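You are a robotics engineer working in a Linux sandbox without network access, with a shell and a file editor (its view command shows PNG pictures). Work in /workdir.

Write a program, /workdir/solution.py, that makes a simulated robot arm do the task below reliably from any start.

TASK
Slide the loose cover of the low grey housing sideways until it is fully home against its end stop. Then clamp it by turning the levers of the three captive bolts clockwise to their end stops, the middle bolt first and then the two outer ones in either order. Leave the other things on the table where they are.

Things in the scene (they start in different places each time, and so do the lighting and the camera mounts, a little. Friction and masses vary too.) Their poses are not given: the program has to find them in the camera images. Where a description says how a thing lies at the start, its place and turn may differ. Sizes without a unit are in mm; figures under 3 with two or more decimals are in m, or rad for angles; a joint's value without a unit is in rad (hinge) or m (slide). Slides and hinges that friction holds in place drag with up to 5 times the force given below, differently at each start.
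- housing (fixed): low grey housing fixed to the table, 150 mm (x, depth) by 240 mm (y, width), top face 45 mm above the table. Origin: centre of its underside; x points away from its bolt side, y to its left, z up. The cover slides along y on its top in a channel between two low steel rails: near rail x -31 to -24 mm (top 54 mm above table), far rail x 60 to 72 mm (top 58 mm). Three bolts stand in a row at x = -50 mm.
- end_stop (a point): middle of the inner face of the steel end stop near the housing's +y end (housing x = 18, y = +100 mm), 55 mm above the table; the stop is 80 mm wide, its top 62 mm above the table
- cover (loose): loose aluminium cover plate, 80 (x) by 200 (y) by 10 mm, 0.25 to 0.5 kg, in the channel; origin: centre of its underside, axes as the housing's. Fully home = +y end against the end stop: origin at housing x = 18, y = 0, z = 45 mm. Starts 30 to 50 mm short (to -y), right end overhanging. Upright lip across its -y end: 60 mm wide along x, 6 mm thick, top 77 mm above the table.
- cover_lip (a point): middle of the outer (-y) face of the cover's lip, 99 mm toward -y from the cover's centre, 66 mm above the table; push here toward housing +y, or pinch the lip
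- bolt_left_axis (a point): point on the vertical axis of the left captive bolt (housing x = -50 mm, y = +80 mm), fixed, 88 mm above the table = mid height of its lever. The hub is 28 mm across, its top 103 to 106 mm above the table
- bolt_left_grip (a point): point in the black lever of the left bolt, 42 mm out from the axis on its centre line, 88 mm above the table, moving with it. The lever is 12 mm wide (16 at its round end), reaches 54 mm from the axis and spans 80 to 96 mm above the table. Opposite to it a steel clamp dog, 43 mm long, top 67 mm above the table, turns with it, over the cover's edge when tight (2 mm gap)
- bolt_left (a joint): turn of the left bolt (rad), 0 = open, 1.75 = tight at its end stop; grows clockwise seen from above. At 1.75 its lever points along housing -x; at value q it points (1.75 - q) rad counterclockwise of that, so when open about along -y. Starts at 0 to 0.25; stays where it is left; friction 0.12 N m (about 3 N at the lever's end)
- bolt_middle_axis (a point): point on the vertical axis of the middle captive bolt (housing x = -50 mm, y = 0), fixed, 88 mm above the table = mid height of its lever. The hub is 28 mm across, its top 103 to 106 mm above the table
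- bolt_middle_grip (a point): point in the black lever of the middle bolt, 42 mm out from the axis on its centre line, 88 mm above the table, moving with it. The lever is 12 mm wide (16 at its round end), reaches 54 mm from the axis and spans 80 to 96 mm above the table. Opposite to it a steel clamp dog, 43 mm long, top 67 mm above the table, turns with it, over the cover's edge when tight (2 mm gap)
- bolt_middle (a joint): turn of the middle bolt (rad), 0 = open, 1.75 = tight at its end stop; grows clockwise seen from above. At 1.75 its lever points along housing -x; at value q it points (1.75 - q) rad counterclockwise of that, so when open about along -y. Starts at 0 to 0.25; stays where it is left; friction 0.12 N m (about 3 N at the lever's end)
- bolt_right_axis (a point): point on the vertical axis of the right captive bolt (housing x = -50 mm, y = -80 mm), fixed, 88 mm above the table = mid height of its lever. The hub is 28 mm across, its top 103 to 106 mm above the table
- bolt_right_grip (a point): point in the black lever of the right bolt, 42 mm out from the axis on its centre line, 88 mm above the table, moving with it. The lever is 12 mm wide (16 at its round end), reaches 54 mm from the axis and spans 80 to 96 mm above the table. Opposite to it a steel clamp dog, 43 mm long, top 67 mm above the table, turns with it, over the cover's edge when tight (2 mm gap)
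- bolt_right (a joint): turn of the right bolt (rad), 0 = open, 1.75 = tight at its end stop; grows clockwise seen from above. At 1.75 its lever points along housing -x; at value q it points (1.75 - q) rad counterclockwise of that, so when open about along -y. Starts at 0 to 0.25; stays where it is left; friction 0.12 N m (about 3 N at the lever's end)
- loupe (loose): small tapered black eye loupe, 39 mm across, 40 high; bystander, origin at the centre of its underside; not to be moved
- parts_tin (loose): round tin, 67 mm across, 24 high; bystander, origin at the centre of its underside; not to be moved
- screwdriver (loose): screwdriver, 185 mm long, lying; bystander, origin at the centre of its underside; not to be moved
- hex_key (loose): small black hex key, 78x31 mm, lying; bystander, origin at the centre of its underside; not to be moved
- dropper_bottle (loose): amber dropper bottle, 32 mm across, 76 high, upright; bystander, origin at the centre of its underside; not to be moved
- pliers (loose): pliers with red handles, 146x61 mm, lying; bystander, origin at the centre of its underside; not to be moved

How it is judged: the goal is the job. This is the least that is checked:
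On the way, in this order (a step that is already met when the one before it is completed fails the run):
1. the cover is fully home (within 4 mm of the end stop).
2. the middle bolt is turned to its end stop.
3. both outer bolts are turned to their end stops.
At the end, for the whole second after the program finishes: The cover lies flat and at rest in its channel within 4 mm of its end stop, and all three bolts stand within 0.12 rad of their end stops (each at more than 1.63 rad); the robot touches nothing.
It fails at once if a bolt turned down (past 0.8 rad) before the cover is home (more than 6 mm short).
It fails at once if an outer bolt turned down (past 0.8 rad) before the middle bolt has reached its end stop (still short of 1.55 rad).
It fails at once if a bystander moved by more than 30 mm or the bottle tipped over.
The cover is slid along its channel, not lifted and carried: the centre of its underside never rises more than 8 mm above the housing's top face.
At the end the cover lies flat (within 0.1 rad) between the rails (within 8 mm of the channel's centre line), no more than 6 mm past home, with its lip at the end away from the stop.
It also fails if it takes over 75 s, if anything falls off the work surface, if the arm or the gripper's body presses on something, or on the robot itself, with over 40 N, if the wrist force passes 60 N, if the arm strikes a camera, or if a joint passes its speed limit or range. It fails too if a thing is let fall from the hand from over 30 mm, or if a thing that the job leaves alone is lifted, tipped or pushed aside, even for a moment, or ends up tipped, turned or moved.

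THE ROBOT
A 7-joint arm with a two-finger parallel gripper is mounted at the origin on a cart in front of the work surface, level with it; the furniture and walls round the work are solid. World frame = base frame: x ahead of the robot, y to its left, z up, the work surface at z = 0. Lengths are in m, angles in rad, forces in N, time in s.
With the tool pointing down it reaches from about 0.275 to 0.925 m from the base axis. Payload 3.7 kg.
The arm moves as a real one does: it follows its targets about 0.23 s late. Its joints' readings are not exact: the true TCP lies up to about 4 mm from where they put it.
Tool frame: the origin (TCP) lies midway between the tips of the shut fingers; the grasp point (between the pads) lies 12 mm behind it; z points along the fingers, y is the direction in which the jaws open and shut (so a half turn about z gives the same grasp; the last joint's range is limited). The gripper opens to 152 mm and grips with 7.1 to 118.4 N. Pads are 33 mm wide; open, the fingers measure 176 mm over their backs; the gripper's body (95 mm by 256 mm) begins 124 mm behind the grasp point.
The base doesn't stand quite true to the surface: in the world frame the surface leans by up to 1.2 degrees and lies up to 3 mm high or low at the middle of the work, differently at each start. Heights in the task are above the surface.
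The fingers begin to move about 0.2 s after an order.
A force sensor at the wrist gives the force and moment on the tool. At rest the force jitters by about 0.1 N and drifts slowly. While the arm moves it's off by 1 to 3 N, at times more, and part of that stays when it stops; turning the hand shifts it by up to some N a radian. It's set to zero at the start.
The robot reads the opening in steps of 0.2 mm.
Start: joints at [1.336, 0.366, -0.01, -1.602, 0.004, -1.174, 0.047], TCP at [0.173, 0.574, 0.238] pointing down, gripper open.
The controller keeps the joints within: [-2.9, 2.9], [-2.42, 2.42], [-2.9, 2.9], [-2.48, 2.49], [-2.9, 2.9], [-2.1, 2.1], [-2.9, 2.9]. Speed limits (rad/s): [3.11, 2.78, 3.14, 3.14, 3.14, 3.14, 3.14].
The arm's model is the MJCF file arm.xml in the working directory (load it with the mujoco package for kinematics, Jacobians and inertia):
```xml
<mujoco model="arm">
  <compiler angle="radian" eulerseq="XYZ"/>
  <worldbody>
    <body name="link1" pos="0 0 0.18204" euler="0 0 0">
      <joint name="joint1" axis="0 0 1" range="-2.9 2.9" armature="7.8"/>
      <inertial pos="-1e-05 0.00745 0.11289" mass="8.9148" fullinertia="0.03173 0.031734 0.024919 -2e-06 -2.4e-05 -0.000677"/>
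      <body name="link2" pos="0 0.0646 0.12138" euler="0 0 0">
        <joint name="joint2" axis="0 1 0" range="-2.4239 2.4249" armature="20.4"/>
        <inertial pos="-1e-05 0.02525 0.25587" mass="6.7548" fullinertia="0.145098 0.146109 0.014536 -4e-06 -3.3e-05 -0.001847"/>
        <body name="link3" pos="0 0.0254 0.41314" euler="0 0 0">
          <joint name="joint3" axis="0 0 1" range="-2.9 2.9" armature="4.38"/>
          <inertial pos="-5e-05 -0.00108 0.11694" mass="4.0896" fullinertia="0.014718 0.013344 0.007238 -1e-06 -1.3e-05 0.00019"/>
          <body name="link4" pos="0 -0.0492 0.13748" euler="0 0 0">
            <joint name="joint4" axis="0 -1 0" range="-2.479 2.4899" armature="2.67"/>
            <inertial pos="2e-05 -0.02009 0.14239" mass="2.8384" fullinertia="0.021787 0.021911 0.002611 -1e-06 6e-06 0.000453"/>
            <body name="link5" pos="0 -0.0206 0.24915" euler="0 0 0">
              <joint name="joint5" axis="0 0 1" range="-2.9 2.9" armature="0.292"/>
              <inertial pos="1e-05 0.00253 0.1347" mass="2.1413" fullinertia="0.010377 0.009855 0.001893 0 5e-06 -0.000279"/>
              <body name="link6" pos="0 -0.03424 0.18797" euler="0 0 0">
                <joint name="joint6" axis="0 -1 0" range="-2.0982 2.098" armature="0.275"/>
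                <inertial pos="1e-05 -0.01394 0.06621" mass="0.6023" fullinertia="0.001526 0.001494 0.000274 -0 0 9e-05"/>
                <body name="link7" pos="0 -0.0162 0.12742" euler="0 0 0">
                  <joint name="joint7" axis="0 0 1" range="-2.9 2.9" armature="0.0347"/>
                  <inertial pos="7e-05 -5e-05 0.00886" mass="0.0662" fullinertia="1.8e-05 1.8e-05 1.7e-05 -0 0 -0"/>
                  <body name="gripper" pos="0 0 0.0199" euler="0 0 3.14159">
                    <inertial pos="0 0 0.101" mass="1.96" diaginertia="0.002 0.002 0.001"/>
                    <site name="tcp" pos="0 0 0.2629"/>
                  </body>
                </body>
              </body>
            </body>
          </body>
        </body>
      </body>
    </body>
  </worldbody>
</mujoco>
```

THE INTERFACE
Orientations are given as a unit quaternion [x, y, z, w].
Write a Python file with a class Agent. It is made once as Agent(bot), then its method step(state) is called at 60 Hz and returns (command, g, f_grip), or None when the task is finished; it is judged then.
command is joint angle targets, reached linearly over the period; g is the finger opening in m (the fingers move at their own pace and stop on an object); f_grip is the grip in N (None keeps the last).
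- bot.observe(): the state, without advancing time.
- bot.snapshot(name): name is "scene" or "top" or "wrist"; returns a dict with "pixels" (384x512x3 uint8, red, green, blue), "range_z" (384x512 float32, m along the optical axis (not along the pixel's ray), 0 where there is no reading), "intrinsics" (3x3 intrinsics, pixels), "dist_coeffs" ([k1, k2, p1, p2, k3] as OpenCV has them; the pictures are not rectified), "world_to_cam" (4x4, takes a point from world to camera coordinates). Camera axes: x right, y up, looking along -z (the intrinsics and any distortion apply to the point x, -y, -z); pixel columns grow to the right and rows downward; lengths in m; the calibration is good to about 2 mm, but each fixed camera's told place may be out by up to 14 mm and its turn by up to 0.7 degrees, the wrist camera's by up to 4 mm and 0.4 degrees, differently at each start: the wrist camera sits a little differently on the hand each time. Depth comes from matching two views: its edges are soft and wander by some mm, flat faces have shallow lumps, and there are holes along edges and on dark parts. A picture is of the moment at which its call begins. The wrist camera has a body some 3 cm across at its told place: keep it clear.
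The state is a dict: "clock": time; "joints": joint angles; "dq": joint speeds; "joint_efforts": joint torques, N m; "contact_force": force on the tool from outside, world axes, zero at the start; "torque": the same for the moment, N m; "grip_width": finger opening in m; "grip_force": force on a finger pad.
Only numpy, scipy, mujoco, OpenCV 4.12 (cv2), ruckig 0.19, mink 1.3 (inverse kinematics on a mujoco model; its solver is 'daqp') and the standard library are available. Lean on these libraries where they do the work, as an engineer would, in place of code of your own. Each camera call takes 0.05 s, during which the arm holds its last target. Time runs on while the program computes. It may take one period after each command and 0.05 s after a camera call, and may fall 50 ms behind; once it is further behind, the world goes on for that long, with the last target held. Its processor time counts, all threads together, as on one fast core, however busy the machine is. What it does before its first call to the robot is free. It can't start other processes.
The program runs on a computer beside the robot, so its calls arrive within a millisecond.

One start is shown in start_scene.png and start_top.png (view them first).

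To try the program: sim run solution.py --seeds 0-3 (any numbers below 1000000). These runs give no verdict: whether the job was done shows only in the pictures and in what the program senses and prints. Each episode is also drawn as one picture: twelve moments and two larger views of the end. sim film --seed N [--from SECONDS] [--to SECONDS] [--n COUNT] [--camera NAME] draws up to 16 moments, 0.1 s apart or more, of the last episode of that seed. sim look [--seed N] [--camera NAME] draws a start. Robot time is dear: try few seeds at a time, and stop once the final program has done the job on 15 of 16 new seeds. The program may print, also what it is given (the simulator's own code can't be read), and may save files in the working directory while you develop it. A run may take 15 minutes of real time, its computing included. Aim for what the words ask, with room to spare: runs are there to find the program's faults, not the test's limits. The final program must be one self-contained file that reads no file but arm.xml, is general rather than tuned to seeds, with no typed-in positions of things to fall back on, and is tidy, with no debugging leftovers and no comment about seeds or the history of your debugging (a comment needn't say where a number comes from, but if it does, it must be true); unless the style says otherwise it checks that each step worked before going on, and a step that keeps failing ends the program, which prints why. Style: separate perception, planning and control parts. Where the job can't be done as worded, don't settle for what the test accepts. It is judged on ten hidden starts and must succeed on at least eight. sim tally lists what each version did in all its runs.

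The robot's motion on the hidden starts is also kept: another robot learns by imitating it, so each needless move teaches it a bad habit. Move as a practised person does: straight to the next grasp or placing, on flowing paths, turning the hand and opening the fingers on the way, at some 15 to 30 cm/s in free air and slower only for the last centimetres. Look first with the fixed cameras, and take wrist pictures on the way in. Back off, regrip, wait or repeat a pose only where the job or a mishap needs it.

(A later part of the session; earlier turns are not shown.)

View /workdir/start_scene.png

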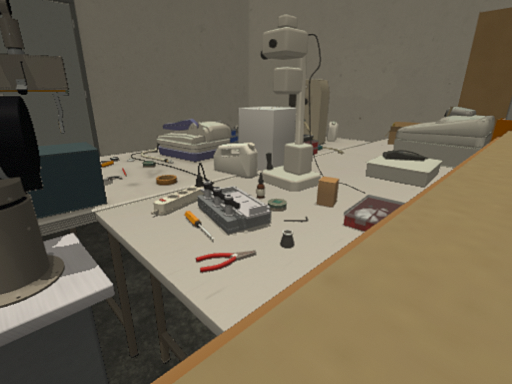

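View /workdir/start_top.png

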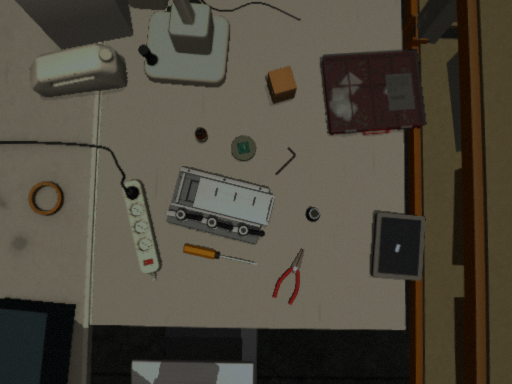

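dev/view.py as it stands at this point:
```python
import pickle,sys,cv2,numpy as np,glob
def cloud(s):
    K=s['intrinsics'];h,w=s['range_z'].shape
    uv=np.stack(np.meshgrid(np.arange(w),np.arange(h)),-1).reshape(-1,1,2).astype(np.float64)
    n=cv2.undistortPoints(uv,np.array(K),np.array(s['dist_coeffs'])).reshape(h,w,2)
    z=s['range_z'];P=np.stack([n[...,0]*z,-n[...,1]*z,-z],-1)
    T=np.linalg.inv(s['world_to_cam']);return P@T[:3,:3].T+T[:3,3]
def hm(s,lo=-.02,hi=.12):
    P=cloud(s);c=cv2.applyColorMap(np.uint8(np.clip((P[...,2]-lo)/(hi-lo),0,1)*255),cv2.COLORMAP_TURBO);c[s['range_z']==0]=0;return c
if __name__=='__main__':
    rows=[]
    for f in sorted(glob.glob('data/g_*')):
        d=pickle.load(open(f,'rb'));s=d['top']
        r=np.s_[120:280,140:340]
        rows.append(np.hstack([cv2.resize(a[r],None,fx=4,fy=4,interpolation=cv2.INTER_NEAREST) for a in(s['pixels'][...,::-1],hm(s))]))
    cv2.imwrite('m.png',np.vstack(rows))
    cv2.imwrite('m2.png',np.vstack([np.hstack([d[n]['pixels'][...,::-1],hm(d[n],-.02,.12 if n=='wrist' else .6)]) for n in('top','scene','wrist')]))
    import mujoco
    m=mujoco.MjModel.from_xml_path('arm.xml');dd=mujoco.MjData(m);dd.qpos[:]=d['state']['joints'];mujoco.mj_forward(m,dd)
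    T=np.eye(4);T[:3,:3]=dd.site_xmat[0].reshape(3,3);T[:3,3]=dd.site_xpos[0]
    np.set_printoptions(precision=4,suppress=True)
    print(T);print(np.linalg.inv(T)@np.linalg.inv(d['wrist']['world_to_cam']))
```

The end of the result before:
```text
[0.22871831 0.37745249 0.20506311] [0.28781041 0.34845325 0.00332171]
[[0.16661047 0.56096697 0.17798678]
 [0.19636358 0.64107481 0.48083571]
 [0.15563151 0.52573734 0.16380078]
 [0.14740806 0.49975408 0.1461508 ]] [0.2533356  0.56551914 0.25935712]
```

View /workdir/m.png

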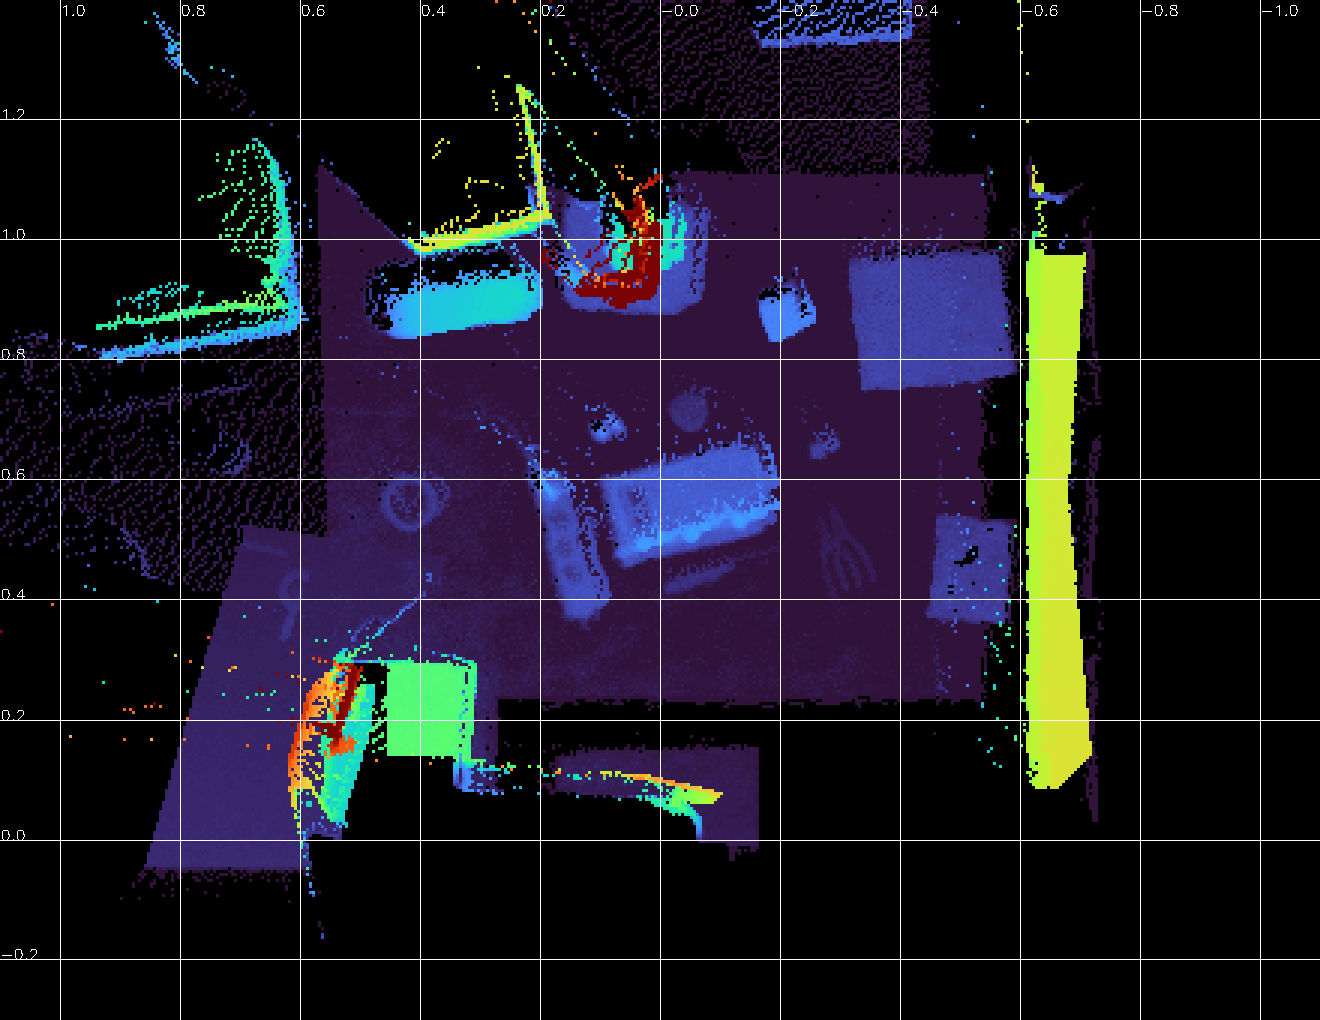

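```bash
cd /workdir; cat > dev/coarse.py <<'E'
import numpy as np,cv2
def cloud(s):
    K=s['intrinsics'];h,w=s['range_z'].shape
    uv=np.stack(np.meshgrid(np.arange(w),np.arange(h)),-1).reshape(-1,1,2).astype(np.float64)
    n=cv2.undistortPoints(uv,np.array(K),np.array(s['dist_coeffs'])).reshape(h,w,2)
    z=s['range_z'];P=np.stack([n[...,0]*z,-n[...,1]*z,-z],-1)
    T=np.linalg.inv(s['world_to_cam']);return P@T[:3,:3].T+T[:3,3]
def model(x,y):
    h=np.zeros_like(x);h[(abs(x)<.075)&(abs(y)<.12)]=.045
    h[(x>-.031)&(x<.072)&(abs(y)<.12)]=.055
    for b in(-.08,0,.08): h[np.hypot(x+.05,y-b)<.014]=.1;h[(abs(x+.05)<.006)&(y<b-.014)&(y>b-.054)]=.09
    return h
def coarse(s):
    P=cloud(s)[s['range_z']>0];P=P[(P[:,0]>.25)&(P[:,0]<.95)&(abs(P[:,1])<.5)]
    Q=P[::10];A=np.c_[Q[:,:2],np.ones(len(Q))];c=np.array([0,0,np.median(Q[:,2])])
    for t in(.02,.01,.006,.005):
        k=abs(A@c-Q[:,2])<t;c=np.linalg.lstsq(A[k],Q[k,2],rcond=None)[0]
    h=P[:,2]-P[:,:2]@c[:2]-c[2];r=.005
    i=np.int32((P[:,0]-.25)/r);j=np.int32((P[:,1]+.5)/r);H=np.zeros((140,200),np.float32);np.maximum.at(H,(i,j),np.clip(h,0,.11))
    g=np.arange(-32,33)*r;X,Y=np.meshgrid(g,g,indexing='ij');best=[]
    for a in np.radians(np.arange(-180,180,4)):
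        x=np.cos(a)*X+np.sin(a)*Y;y=-np.sin(a)*X+np.cos(a)*Y
        m=np.float32((abs(x)<.095)&(abs(y)<.14))
        e=cv2.matchTemplate(H,np.float32(model(x,y)),cv2.TM_SQDIFF,mask=m)/m.sum()
        v,_,l,_=cv2.minMaxLoc(e);best.append((v**.5,.25+(l[1]+32.5)*r,-.5+(l[0]+32.5)*r,a))
    return min(best),c
if __name__=='__main__':
    import pickle,glob,time
    for f in sorted(glob.glob('data/g_*')):
        t=time.time();print(coarse(pickle.load(open(f,'rb'))['top']),time.time()-t)
E
python dev/coarse.py
(cat dev/coarse.py | sed '/__main__/,$d'; cat <<'E'
import mujoco,mink,pickle,time
from scipy.spatial.transform import Rotation as Ro
class Agent:
    def __init__(s,bot):
        s.bot=bot;s.m=mujoco.MjModel.from_xml_path('arm.xml');s.c=mink.Configuration(s.m)
        s.t=mink.FrameTask('tcp','site',1,1);s.p=mink.PostureTask(s.m,1e-3)
        s.g=s.run();s.log=[];s.pics=[]
    def mv(s,p,yaw,T,pics=0):
        p0,y0=s.pos,s.yaw;n=int(T*60)
        for k in range(1,n+1):
            u=k/n;u=u*u*(3-2*u);s.pos=p0+(p-p0)*u;s.yaw=y0+(yaw-y0)*u
            R=Ro.from_euler('xz',[np.pi,s.yaw]).as_matrix()
            s.t.set_target(mink.SE3.from_rotation_and_translation(mink.SO3.from_matrix(R),s.pos))
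            for _ in range(2): s.c.integrate_inplace(mink.solve_ik(s.c,[s.t,s.p],1,'daqp',1e-6,limits=[]),1)
            if pics and k%pics==0: s.snap()
            yield s.c.q.copy(),0.,40.
    def snap(s,n='wrist'):
        st=s.bot.observe();s.pics.append((n,st,s.bot.snapshot(n)))
    def run(s):
        s.snap('top');(e,x,y,a),c=coarse(s.pics[0][2]);print(e,x,y,a);s.est=(x,y,a)
        q=s.bot.observe()['joints'];s.c.update(q);s.p.set_target(q);T=s.c.get_transform_frame_to_world('tcp','site').as_matrix()
        s.pos=T[:3,3];s.yaw=np.arctan2(T[1,0],T[0,0])
        W=lambda u,v,z:np.array([x+np.cos(a)*u-np.sin(a)*v,y+np.sin(a)*u+np.cos(a)*v,z])
        yield from s.mv(s.pos+[.02,0,.04],s.yaw,.5)
        yield from s.mv(W(-.08,.15,.26),a,2.5)
        yield from s.mv(W(-.04,-.1,.16),a,1.4,20)
        yield from s.mv(W(-.04,-.1,.16),a,.7);s.snap();s.snap('scene')
        yield from s.mv(W(-.08,0,.15),a,.8)
        yield from s.mv(W(-.08,0,.15),a,.7);s.snap()
        pickle.dump((s.est,s.log,s.pics),open(f'/workdir/data/f_{int(time.time())}.pkl','wb'))
    def step(s,st):
        r=next(s.g,None)
        if r: s.log.append((st,r[0]))
        return r
E
) > dev/fly.py; sim run dev/fly.py --seeds 2; ls data
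```

```text
((0.018106955534855328, 0.5575, -0.03749999999999998, np.float64(0.2792526803190927)), array([-0.01991975,  0.01189534,  0.00626796])) 0.2320420742034912
((0.015482897563166361, 0.5575, -0.08749999999999997, np.float64(-0.2792526803190927)), array([0.00724273, 0.02229617, 0.01023742])) 0.21468305587768555
seed 2: ran (8.49 s, 0.19 s of it while the program computed)
  peaks (forces smoothed over 0.04 s; joint_speed as a share of its limit): {'wrist_N': 2.12, 'joint_speed': 0.18}
  printed:
    0.015640389046475498 0.5575 -0.08749999999999997 -0.2792526803190927
seed 2 drawn, picture: /workdir/pics/film_3_2.png
1 run
f_1799213482.pkl
g_1799213353619.pkl
g_1799213353714.pkl
```

```bash
cd /workdir; cat > dev/v2.py <<'E'
import sys;sys.path.insert(0,'dev')
from view import *
est,log,pics=pickle.load(open(sorted(glob.glob('data/f_*'))[-1],'rb'))
w=[p for p in pics if p[0]=='wrist']
cv2.imwrite('m.png',np.vstack([np.hstack([p[2]['pixels'][...,::-1] for p in w[i:i+3]]) if k==0 else np.hstack([hm(p[2]) for p in w[i:i+3]]) for i in(0,3) for k in(0,1)]))
cv2.imwrite('m2.png',cv2.resize([p for p in pics if p[0]=='scene'][0][2]['pixels'][60:260,130:330,::-1],None,fx=5,fy=5,interpolation=cv2.INTER_CUBIC))
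t=np.array([l[0]['clock'] for l in log]);q=np.array([l[0]['joints'] for l in log]);c=np.array([l[1] for l in log])
for i in list(range(0,24))+list(range(60,200,12))+list(range(255,300,3)): print(f"{t[i]:.3f}",np.round(c[i,[0,3]],4),np.round(q[i,[0,3]],4),np.round(log[i][0]['contact_force'],1),log[i][0]['grip_width'])
E
python dev/v2.py
```

View /workdir/m.png

View /workdir/pics/film_3_2.png

```text
0.000 [ 1.336  -1.6038] [ 1.3358 -1.6026] [0. 0. 0.] 0.15248099999999998
0.258 [ 1.3357 -1.6031] [ 1.3358 -1.6026] [ 0.1 -0.1 -0.1] 0.15248099999999998
0.275 [ 1.3352 -1.602 ] [ 1.3358 -1.6026] [-0.2  0.   0.1] 0.15248099999999998
0.292 [ 1.3345 -1.6006] [ 1.3358 -1.6026] [0.1 0.1 0.1] 0.15248099999999998
0.308 [ 1.3337 -1.5987] [ 1.3358 -1.6026] [ 0.   0.1 -0.2] 0.15248099999999998
0.325 [ 1.3327 -1.5966] [ 1.3358 -1.6026] [0.1 0.1 0. ] 0.15248099999999998
0.342 [ 1.3316 -1.5941] [ 1.3358 -1.6026] [-0.1 -0.  -0. ] 0.15248099999999998
0.358 [ 1.3303 -1.5914] [ 1.3358 -1.6026] [ 0.1 -0.   0.1] 0.15248099999999998
0.375 [ 1.329  -1.5884] [ 1.3358 -1.6026] [ 0.1  0.  -0.1] 0.15248099999999998
0.392 [ 1.3276 -1.5853] [ 1.3358 -1.6026] [0.1 0.  0.1] 0.15248099999999998
0.408 [ 1.326  -1.5819] [ 1.3358 -1.6026] [-0.  0.  0.] 0.15248099999999998
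0.425 [ 1.3245 -1.5784] [ 1.3358 -1.6026] [-0.1 -0.1 -0.1] 0.15248099999999998
0.442 [ 1.3229 -1.5748] [ 1.3358 -1.6024] [-0.4 -1.9 -1.3] 0.15248099999999998
0.458 [ 1.3212 -1.5711] [ 1.3358 -1.6019] [ 0.2  0.4 -1.4] 0.151686
0.475 [ 1.3196 -1.5673] [ 1.3358 -1.601 ] [ 0.2  0.4 -1.3] 0.149937
0.492 [ 1.3179 -1.5635] [ 1.3358 -1.5998] [-0.  -0.  -1.6] 0.147552
0.508 [ 1.3163 -1.5598] [ 1.3356 -1.5984] [-1.2 -0.3 -1.8] 0.14484899999999998
0.525 [ 1.3147 -1.556 ] [ 1.3353 -1.5966] [-1.1 -0.2 -1.3] 0.14182799999999998
0.542 [ 1.3131 -1.5524] [ 1.3348 -1.5946] [-0.  -0.4 -1.1] 0.138489
0.558 [ 1.3116 -1.5489] [ 1.3341 -1.5924] [-0.4  0.4 -1.3] 0.13515
0.575 [ 1.3102 -1.5455] [ 1.3332 -1.59  ] [-0.8  0.5 -0.7] 0.131652
0.592 [ 1.3088 -1.5424] [ 1.3322 -1.5874] [-0.3  0.1 -0.7] 0.127995
0.608 [ 1.3076 -1.5394] [ 1.331  -1.5846] [-0.6 -0.1 -1.6] 0.12433799999999999
0.625 [ 1.3065 -1.5368] [ 1.3297 -1.5816] [-0.5  0.6 -0.3] 0.120681
1.242 [ 1.2677 -1.6106] [ 1.2913 -1.5536] [-0.6 -0.   0.1] 0.000636
1.442 [ 1.2339 -1.6644] [ 1.2706 -1.6015] [-0.6  0.8 -1.3] 0.000477
1.642 [ 1.1863 -1.7142] [ 1.2385 -1.6546] [ 0.5  0.  -0.5] 0.000477
1.842 [ 1.1237 -1.7508] [ 1.1933 -1.7044] [ 1.3  0.1 -0.6] 0.000477
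2.042 [ 1.0459 -1.7682] [ 1.1336 -1.7427] [-0.3 -0.8  0.4] 0.000477
2.242 [ 0.9551 -1.7647] [ 1.059  -1.7636] [-1.   0.3 -0.2] 0.000477
2.442 [ 0.8562 -1.7434] [ 0.9711 -1.7664] [-1.5 -0.6  0.6] 0.000477
2.642 [ 0.7592 -1.7114] [ 0.8745 -1.7581] [-0.7 -1.2 -0.9] 0.000477
2.842 [ 0.6771 -1.6778] [ 0.778 -1.729] [-0.4 -0.7 -1.4] 0.000477
3.042 [ 0.6224 -1.6525] [ 0.6939 -1.6968] [ 0.5 -1.7  0.6] 0.000477
3.242 [ 0.6044 -1.644 ] [ 0.6345 -1.6684] [ 0.  -2.2 -0.2] 0.000477
3.442 [ 0.5816 -1.6617] [ 0.6086 -1.6512] [-0.1  0.2  0.5] 0.000477
4.642 [ 0.1212 -1.7875] [ 0.2072 -1.7792] [-0.2 -1.   0.8] 0.000477
4.692 [ 0.112  -1.7876] [ 0.1871 -1.7808] [-0.6 -1.2  1.1] 0.000477
4.792 [ 0.1068 -1.7876] [ 0.1516 -1.7829] [ 0.2 -0.7 -0.5] 0.000477
4.842 [ 0.1058 -1.7876] [ 0.138  -1.7837] [-0.5 -0.7 -0.3] 0.000477
4.892 [ 0.1058 -1.7876] [ 0.1276 -1.7846] [-0.6 -2.  -0.2] 0.000477
4.942 [ 0.1058 -1.7876] [ 0.12   -1.7853] [-0.6 -1.4 -0.4] 0.000477
4.992 [ 0.1058 -1.7876] [ 0.1148 -1.7859] [-0.9 -0.9 -1.1] 0.000477
5.042 [ 0.1058 -1.7876] [ 0.1116 -1.7863] [-1.1 -0.5 -0.6] 0.000477
5.092 [ 0.1058 -1.7876] [ 0.1097 -1.7867] [-0.3 -0.6 -0.5] 0.000477
5.142 [ 0.1058 -1.7876] [ 0.1086 -1.7869] [-0.6 -0.6  0.1] 0.000477
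5.192 [ 0.1058 -1.7876] [ 0.108  -1.7871] [-0.3 -0.4 -0.1] 0.000477
5.242 [ 0.1058 -1.7876] [ 0.1076 -1.7872] [-0.6 -0.3 -0. ] 0.000477
5.292 [ 0.1058 -1.7876] [ 0.1073 -1.7873] [-0.7 -0.2  0.1] 0.000477
5.342 [ 0.1058 -1.7876] [ 0.1072 -1.7874] [-0.7 -0.4  0.2] 0.000477
5.392 [ 0.1058 -1.7876] [ 0.107  -1.7875] [-0.8 -0.3  0.1] 0.000477
```

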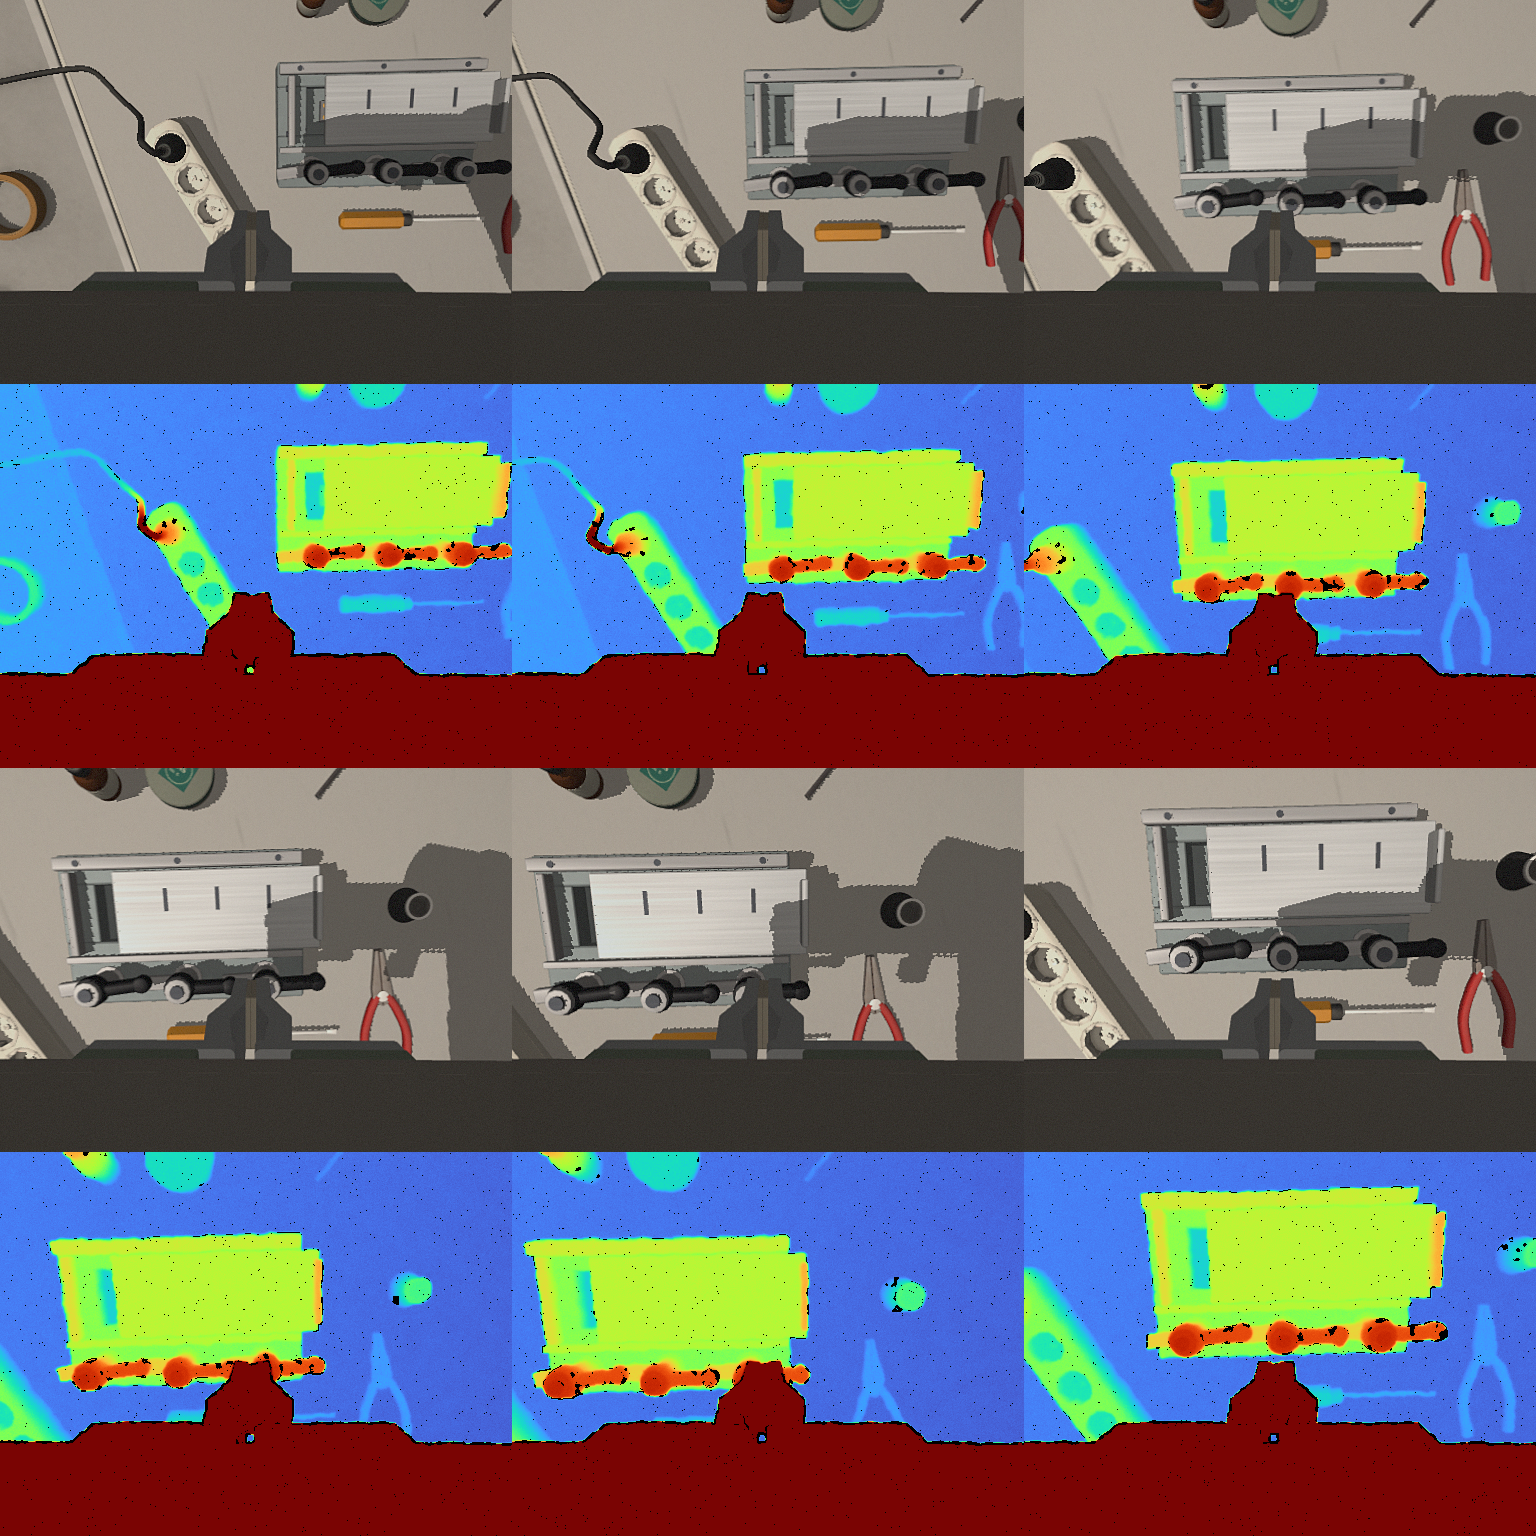

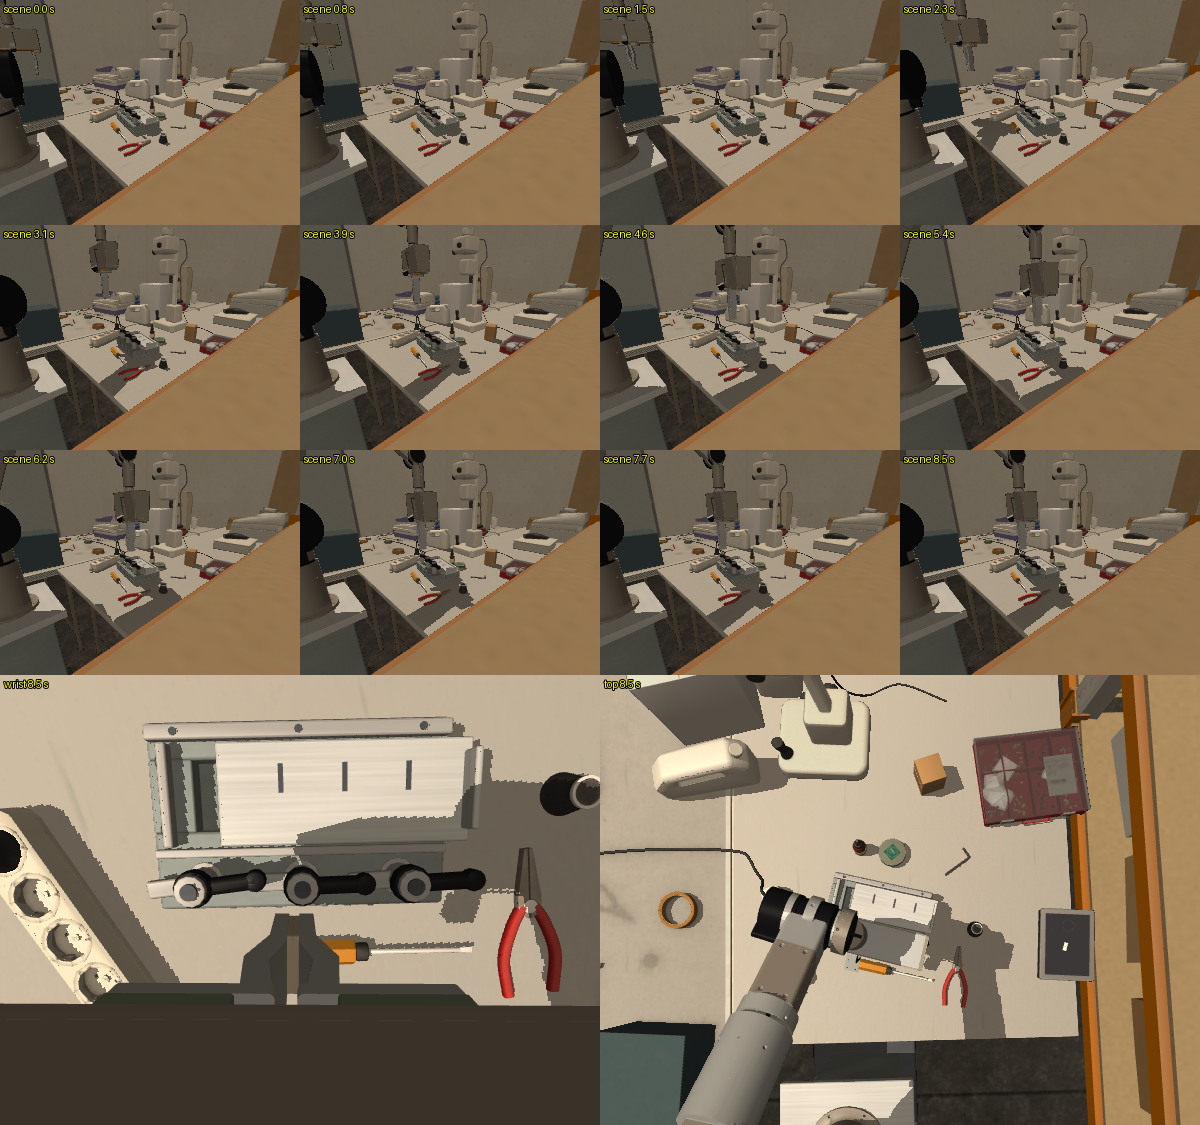

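```bash
cd /workdir; cat > dev/v3.py <<'E'
import sys;sys.path.insert(0,'dev')
from view import *
import mujoco
np.set_printoptions(precision=1,suppress=True,linewidth=200)
m=mujoco.MjModel.from_xml_path('arm.xml');dd=mujoco.MjData(m)
def fk(q):
    dd.qpos[:]=q;mujoco.mj_kinematics(m,dd);T=np.eye(4);T[:3,:3]=dd.site_xmat[0].reshape(3,3);T[:3,3]=dd.site_xpos[0];return T
est,log,pics=pickle.load(open(sorted(glob.glob('data/f_*'))[-1],'rb'))
w=[p for p in pics if p[0]=='wrist']
for _,st,s in w:
    T=fk(st['joints']);print((np.linalg.inv(T)@np.linalg.inv(s['world_to_cam']))[:3,3]*1e3)
P=cloud(s);Pt=(P-T[:3,3])@T[:3,:3]*1e3
for r in range(206,292,3):
    k=(s['range_z'][r]>0)&(Pt[r,:,2]<10)&(abs(Pt[r,:,1])<60)
    if k.any(): print(r,Pt[r,k][[0,k.sum()//4,k.sum()//2,-1]].ravel(),k.sum())
cv2.imwrite('m2.png',cv2.resize(np.uint8(np.clip(s['pixels'][190:300,180:320,::-1]*1.8,0,255)),None,fx=8,fy=8,interpolation=cv2.INTER_CUBIC))
x,y,a=est;R=np.array([[np.cos(a),-np.sin(a),0],[np.sin(a),np.cos(a),0],[0,0,1]])
ims=[]
for _,st,s in w:
    L=((cloud(s)-[x,y,0])@R)[s['range_z']>0]*1e3;L=L[L[:,2]<125]
    H=np.full((220,340),-50.);i=np.int32(100-L[:,0]);j=np.int32(150-L[:,1]);k=(i>=0)&(i<220)&(j>=0)&(j<340);np.maximum.at(H,(i[k],j[k]),L[k,2])
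    c=cv2.applyColorMap(np.uint8(np.clip((H-30)/85,0,1)*255),cv2.COLORMAP_TURBO);c[H<-40]=0;ims.append(cv2.resize(c,None,fx=2,fy=2,interpolation=0))
    o=[]
    for b in(80,0,-80):
        k=(np.hypot(L[:,0]+50,L[:,1]-b)<24)&(L[:,2]>100);o+=[*L[k].mean(0),k.sum()]
    k=(abs(L[:,0]-18)<25)&(abs(L[:,1]+30)<60)
    print(np.array(o),np.median(L[k,2]),np.median(L[L[:,2]<15,2]))
cv2.imwrite('m.png',np.vstack([np.hstack(ims[i:i+2]) for i in(0,2,4)]))
E
python dev/v3.py
```

View /workdir/m.png

View /workdir/m2.png

```text
[  70.6    3.1 -243.2]
[  70.6    3.1 -243.2]
[  70.6    3.1 -243.2]
[  70.6    3.1 -243.2]
[  70.6    3.1 -243.2]
[  70.6    3.1 -243.2]
212 [ 13.2 -10.3  -6.4  13.6  -6.3  -8.   12.5   2.9  -3.7  11.9  11.   -1.2] 26
215 [ 12.9 -10.6 -13.3  13.4  -5.4 -15.2  12.4   0.3 -11.4  10.6  11.6  -4.3] 35
218 [  6.5 -13.    3.8  13.5  -5.1 -23.3  12.8   0.4 -20.8   9.6  11.4  -8.2] 36
221 [  5.8 -13.4  -1.7  13.6  -6.  -30.6  13.   -0.1 -28.6   6.5  11.6  -4.3] 38
224 [  5.5 -13.6  -8.1  13.   -5.8 -35.4  12.7  -0.  -34.4   4.4  12.3  -4.1] 40
227 [ 10.5 -11.9 -32.8  13.5  -5.5 -43.4  12.2   0.  -38.9  12.4  10.4 -39.5] 38
230 [ 12.1 -12.2 -44.5  13.4  -6.4 -48.9  12.2  -0.4 -44.8   0.6  13.6  -5.5] 43
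233 [  4.2 -16.8 -24.3  13.4  -7.7 -54.6  10.3  -1.  -44.5  11.6  12.8 -48.8] 51
236 [ 11.9 -15.1 -55.3  13.5  -7.4 -60.2   8.4  -0.5 -43.8  12.   14.6 -55.5] 57
239 [ 10.4 -17.8 -55.6  13.6  -8.6 -65.5   6.8  -1.  -44.5  12.6  15.7 -62.3] 65
242 [  2.  -22.4 -35.3  14.1  -9.2 -71.8   5.   -1.  -44.3   9.8  17.6 -58.7] 72
245 [  0.2 -24.2 -35.3  13.9  -9.9 -75.9   3.5  -1.  -45.   10.5  18.5 -65.7] 78
248 [  2.5 -24.3 -47.4  13.2 -10.2 -78.2   1.6  -1.  -44.7  10.2  20.2 -69.3] 84
251 [  2.7 -23.6 -52.7  12.9  -9.5 -81.3  -0.1  -0.5 -44.9  11.7  19.4 -77.9] 84
254 [ 12.9 -18.6 -85.4  13.9  -9.4 -88.1  -1.9  -1.  -44.8   9.4  19.7 -75.8] 83
257 [ 12.8 -18.2 -88.8  14.   -9.1 -92.1  -4.2  -1.1 -43.5  12.5  18.  -88.1] 83
260 [  4.2 -21.8 -70.2  13.6  -9.4 -94.6  -5.5  -1.  -44.9 -13.4  25.5 -24.1] 87
263 [  6.5 -20.9 -80.1  13.8  -9.5 -98.6  -7.7  -1.7 -43.7 -17.8  26.1 -18.1] 87
266 [ -10.7  -27.3  -40.7   13.2   -9.7 -100.4   -8.9   -2.2  -45.3    1.4   20.3  -70.9] 87
269 [   0.2  -22.7  -71.9   13.5   -9.4 -104.2  -11.3   -2.2  -43.8  -22.3   25.7  -17.1] 86
272 [  16.3  -54.2 -113.8   24.7  -26.2 -134.    19.4   -7.2 -121.4   16.1   54.1 -113.3] 239
275 [  17.3  -55.6 -118.9   24.9  -24.  -136.8  -10.2   -3.6  -54.9   22.1   48.3 -130. ] 303
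278 [  18.4  -54.3 -124.    24.7  -24.2 -138.5  -12.2   -3.6  -54.4   18.6   52.  -124.3] 309
281 [  13.9  -59.5 -116.2   24.6  -24.9 -140.4   -9.9   -5.4  -63.4   18.6   52.  -126.8] 306
284 [  17.3  -56.4 -126.2   23.8  -25.7 -140.8  -10.4   -5.8  -65.9   20.    51.4 -132.2] 318
287 [  19.5  -53.9 -133.2   24.6  -25.1 -144.4  -12.2   -5.8  -65.6   21.6   49.7 -137.8] 320
290 [  15.6  -58.7 -127.2   27.6  -24.  -152.7   17.    -3.9 -130.5   19.7   51.5 -136. ] 326
[-62.3  76.  105.  312.  -60.9  -2.6 104.4 329.  -59.4 -82.7 103.9 330. ] 56.01546310711328 3.1453645554031793
[-61.4  75.4 104.9 363.  -60.   -3.4 104.5 373.  -57.8 -83.4 103.7 359. ] 55.82439737343431 2.3599956164276903
[-60.8  74.4 104.5 410.  -57.4  -4.7 104.5 354.  -57.3 -83.9 103.5 377. ] 55.37984569193135 0.4588486942116998
[-60.1  72.8 104.  453.  -58.2  -6.  103.6 446.  -53.2 -89.4 104.5 130. ] 54.95468771358166 -1.5400570403077407
[-59.9  73.1 104.1 570.  -58.1  -6.4 103.5 500.  -49.8 -80.2 106.   81. ] 54.71715249673873 -2.03667507770347
[-60.9  73.9 104.5 595.  -59.4  -4.5 103.9 566.  -57.4 -83.5 103.5 570. ] 55.392895598988524 0.27807293813381095
```

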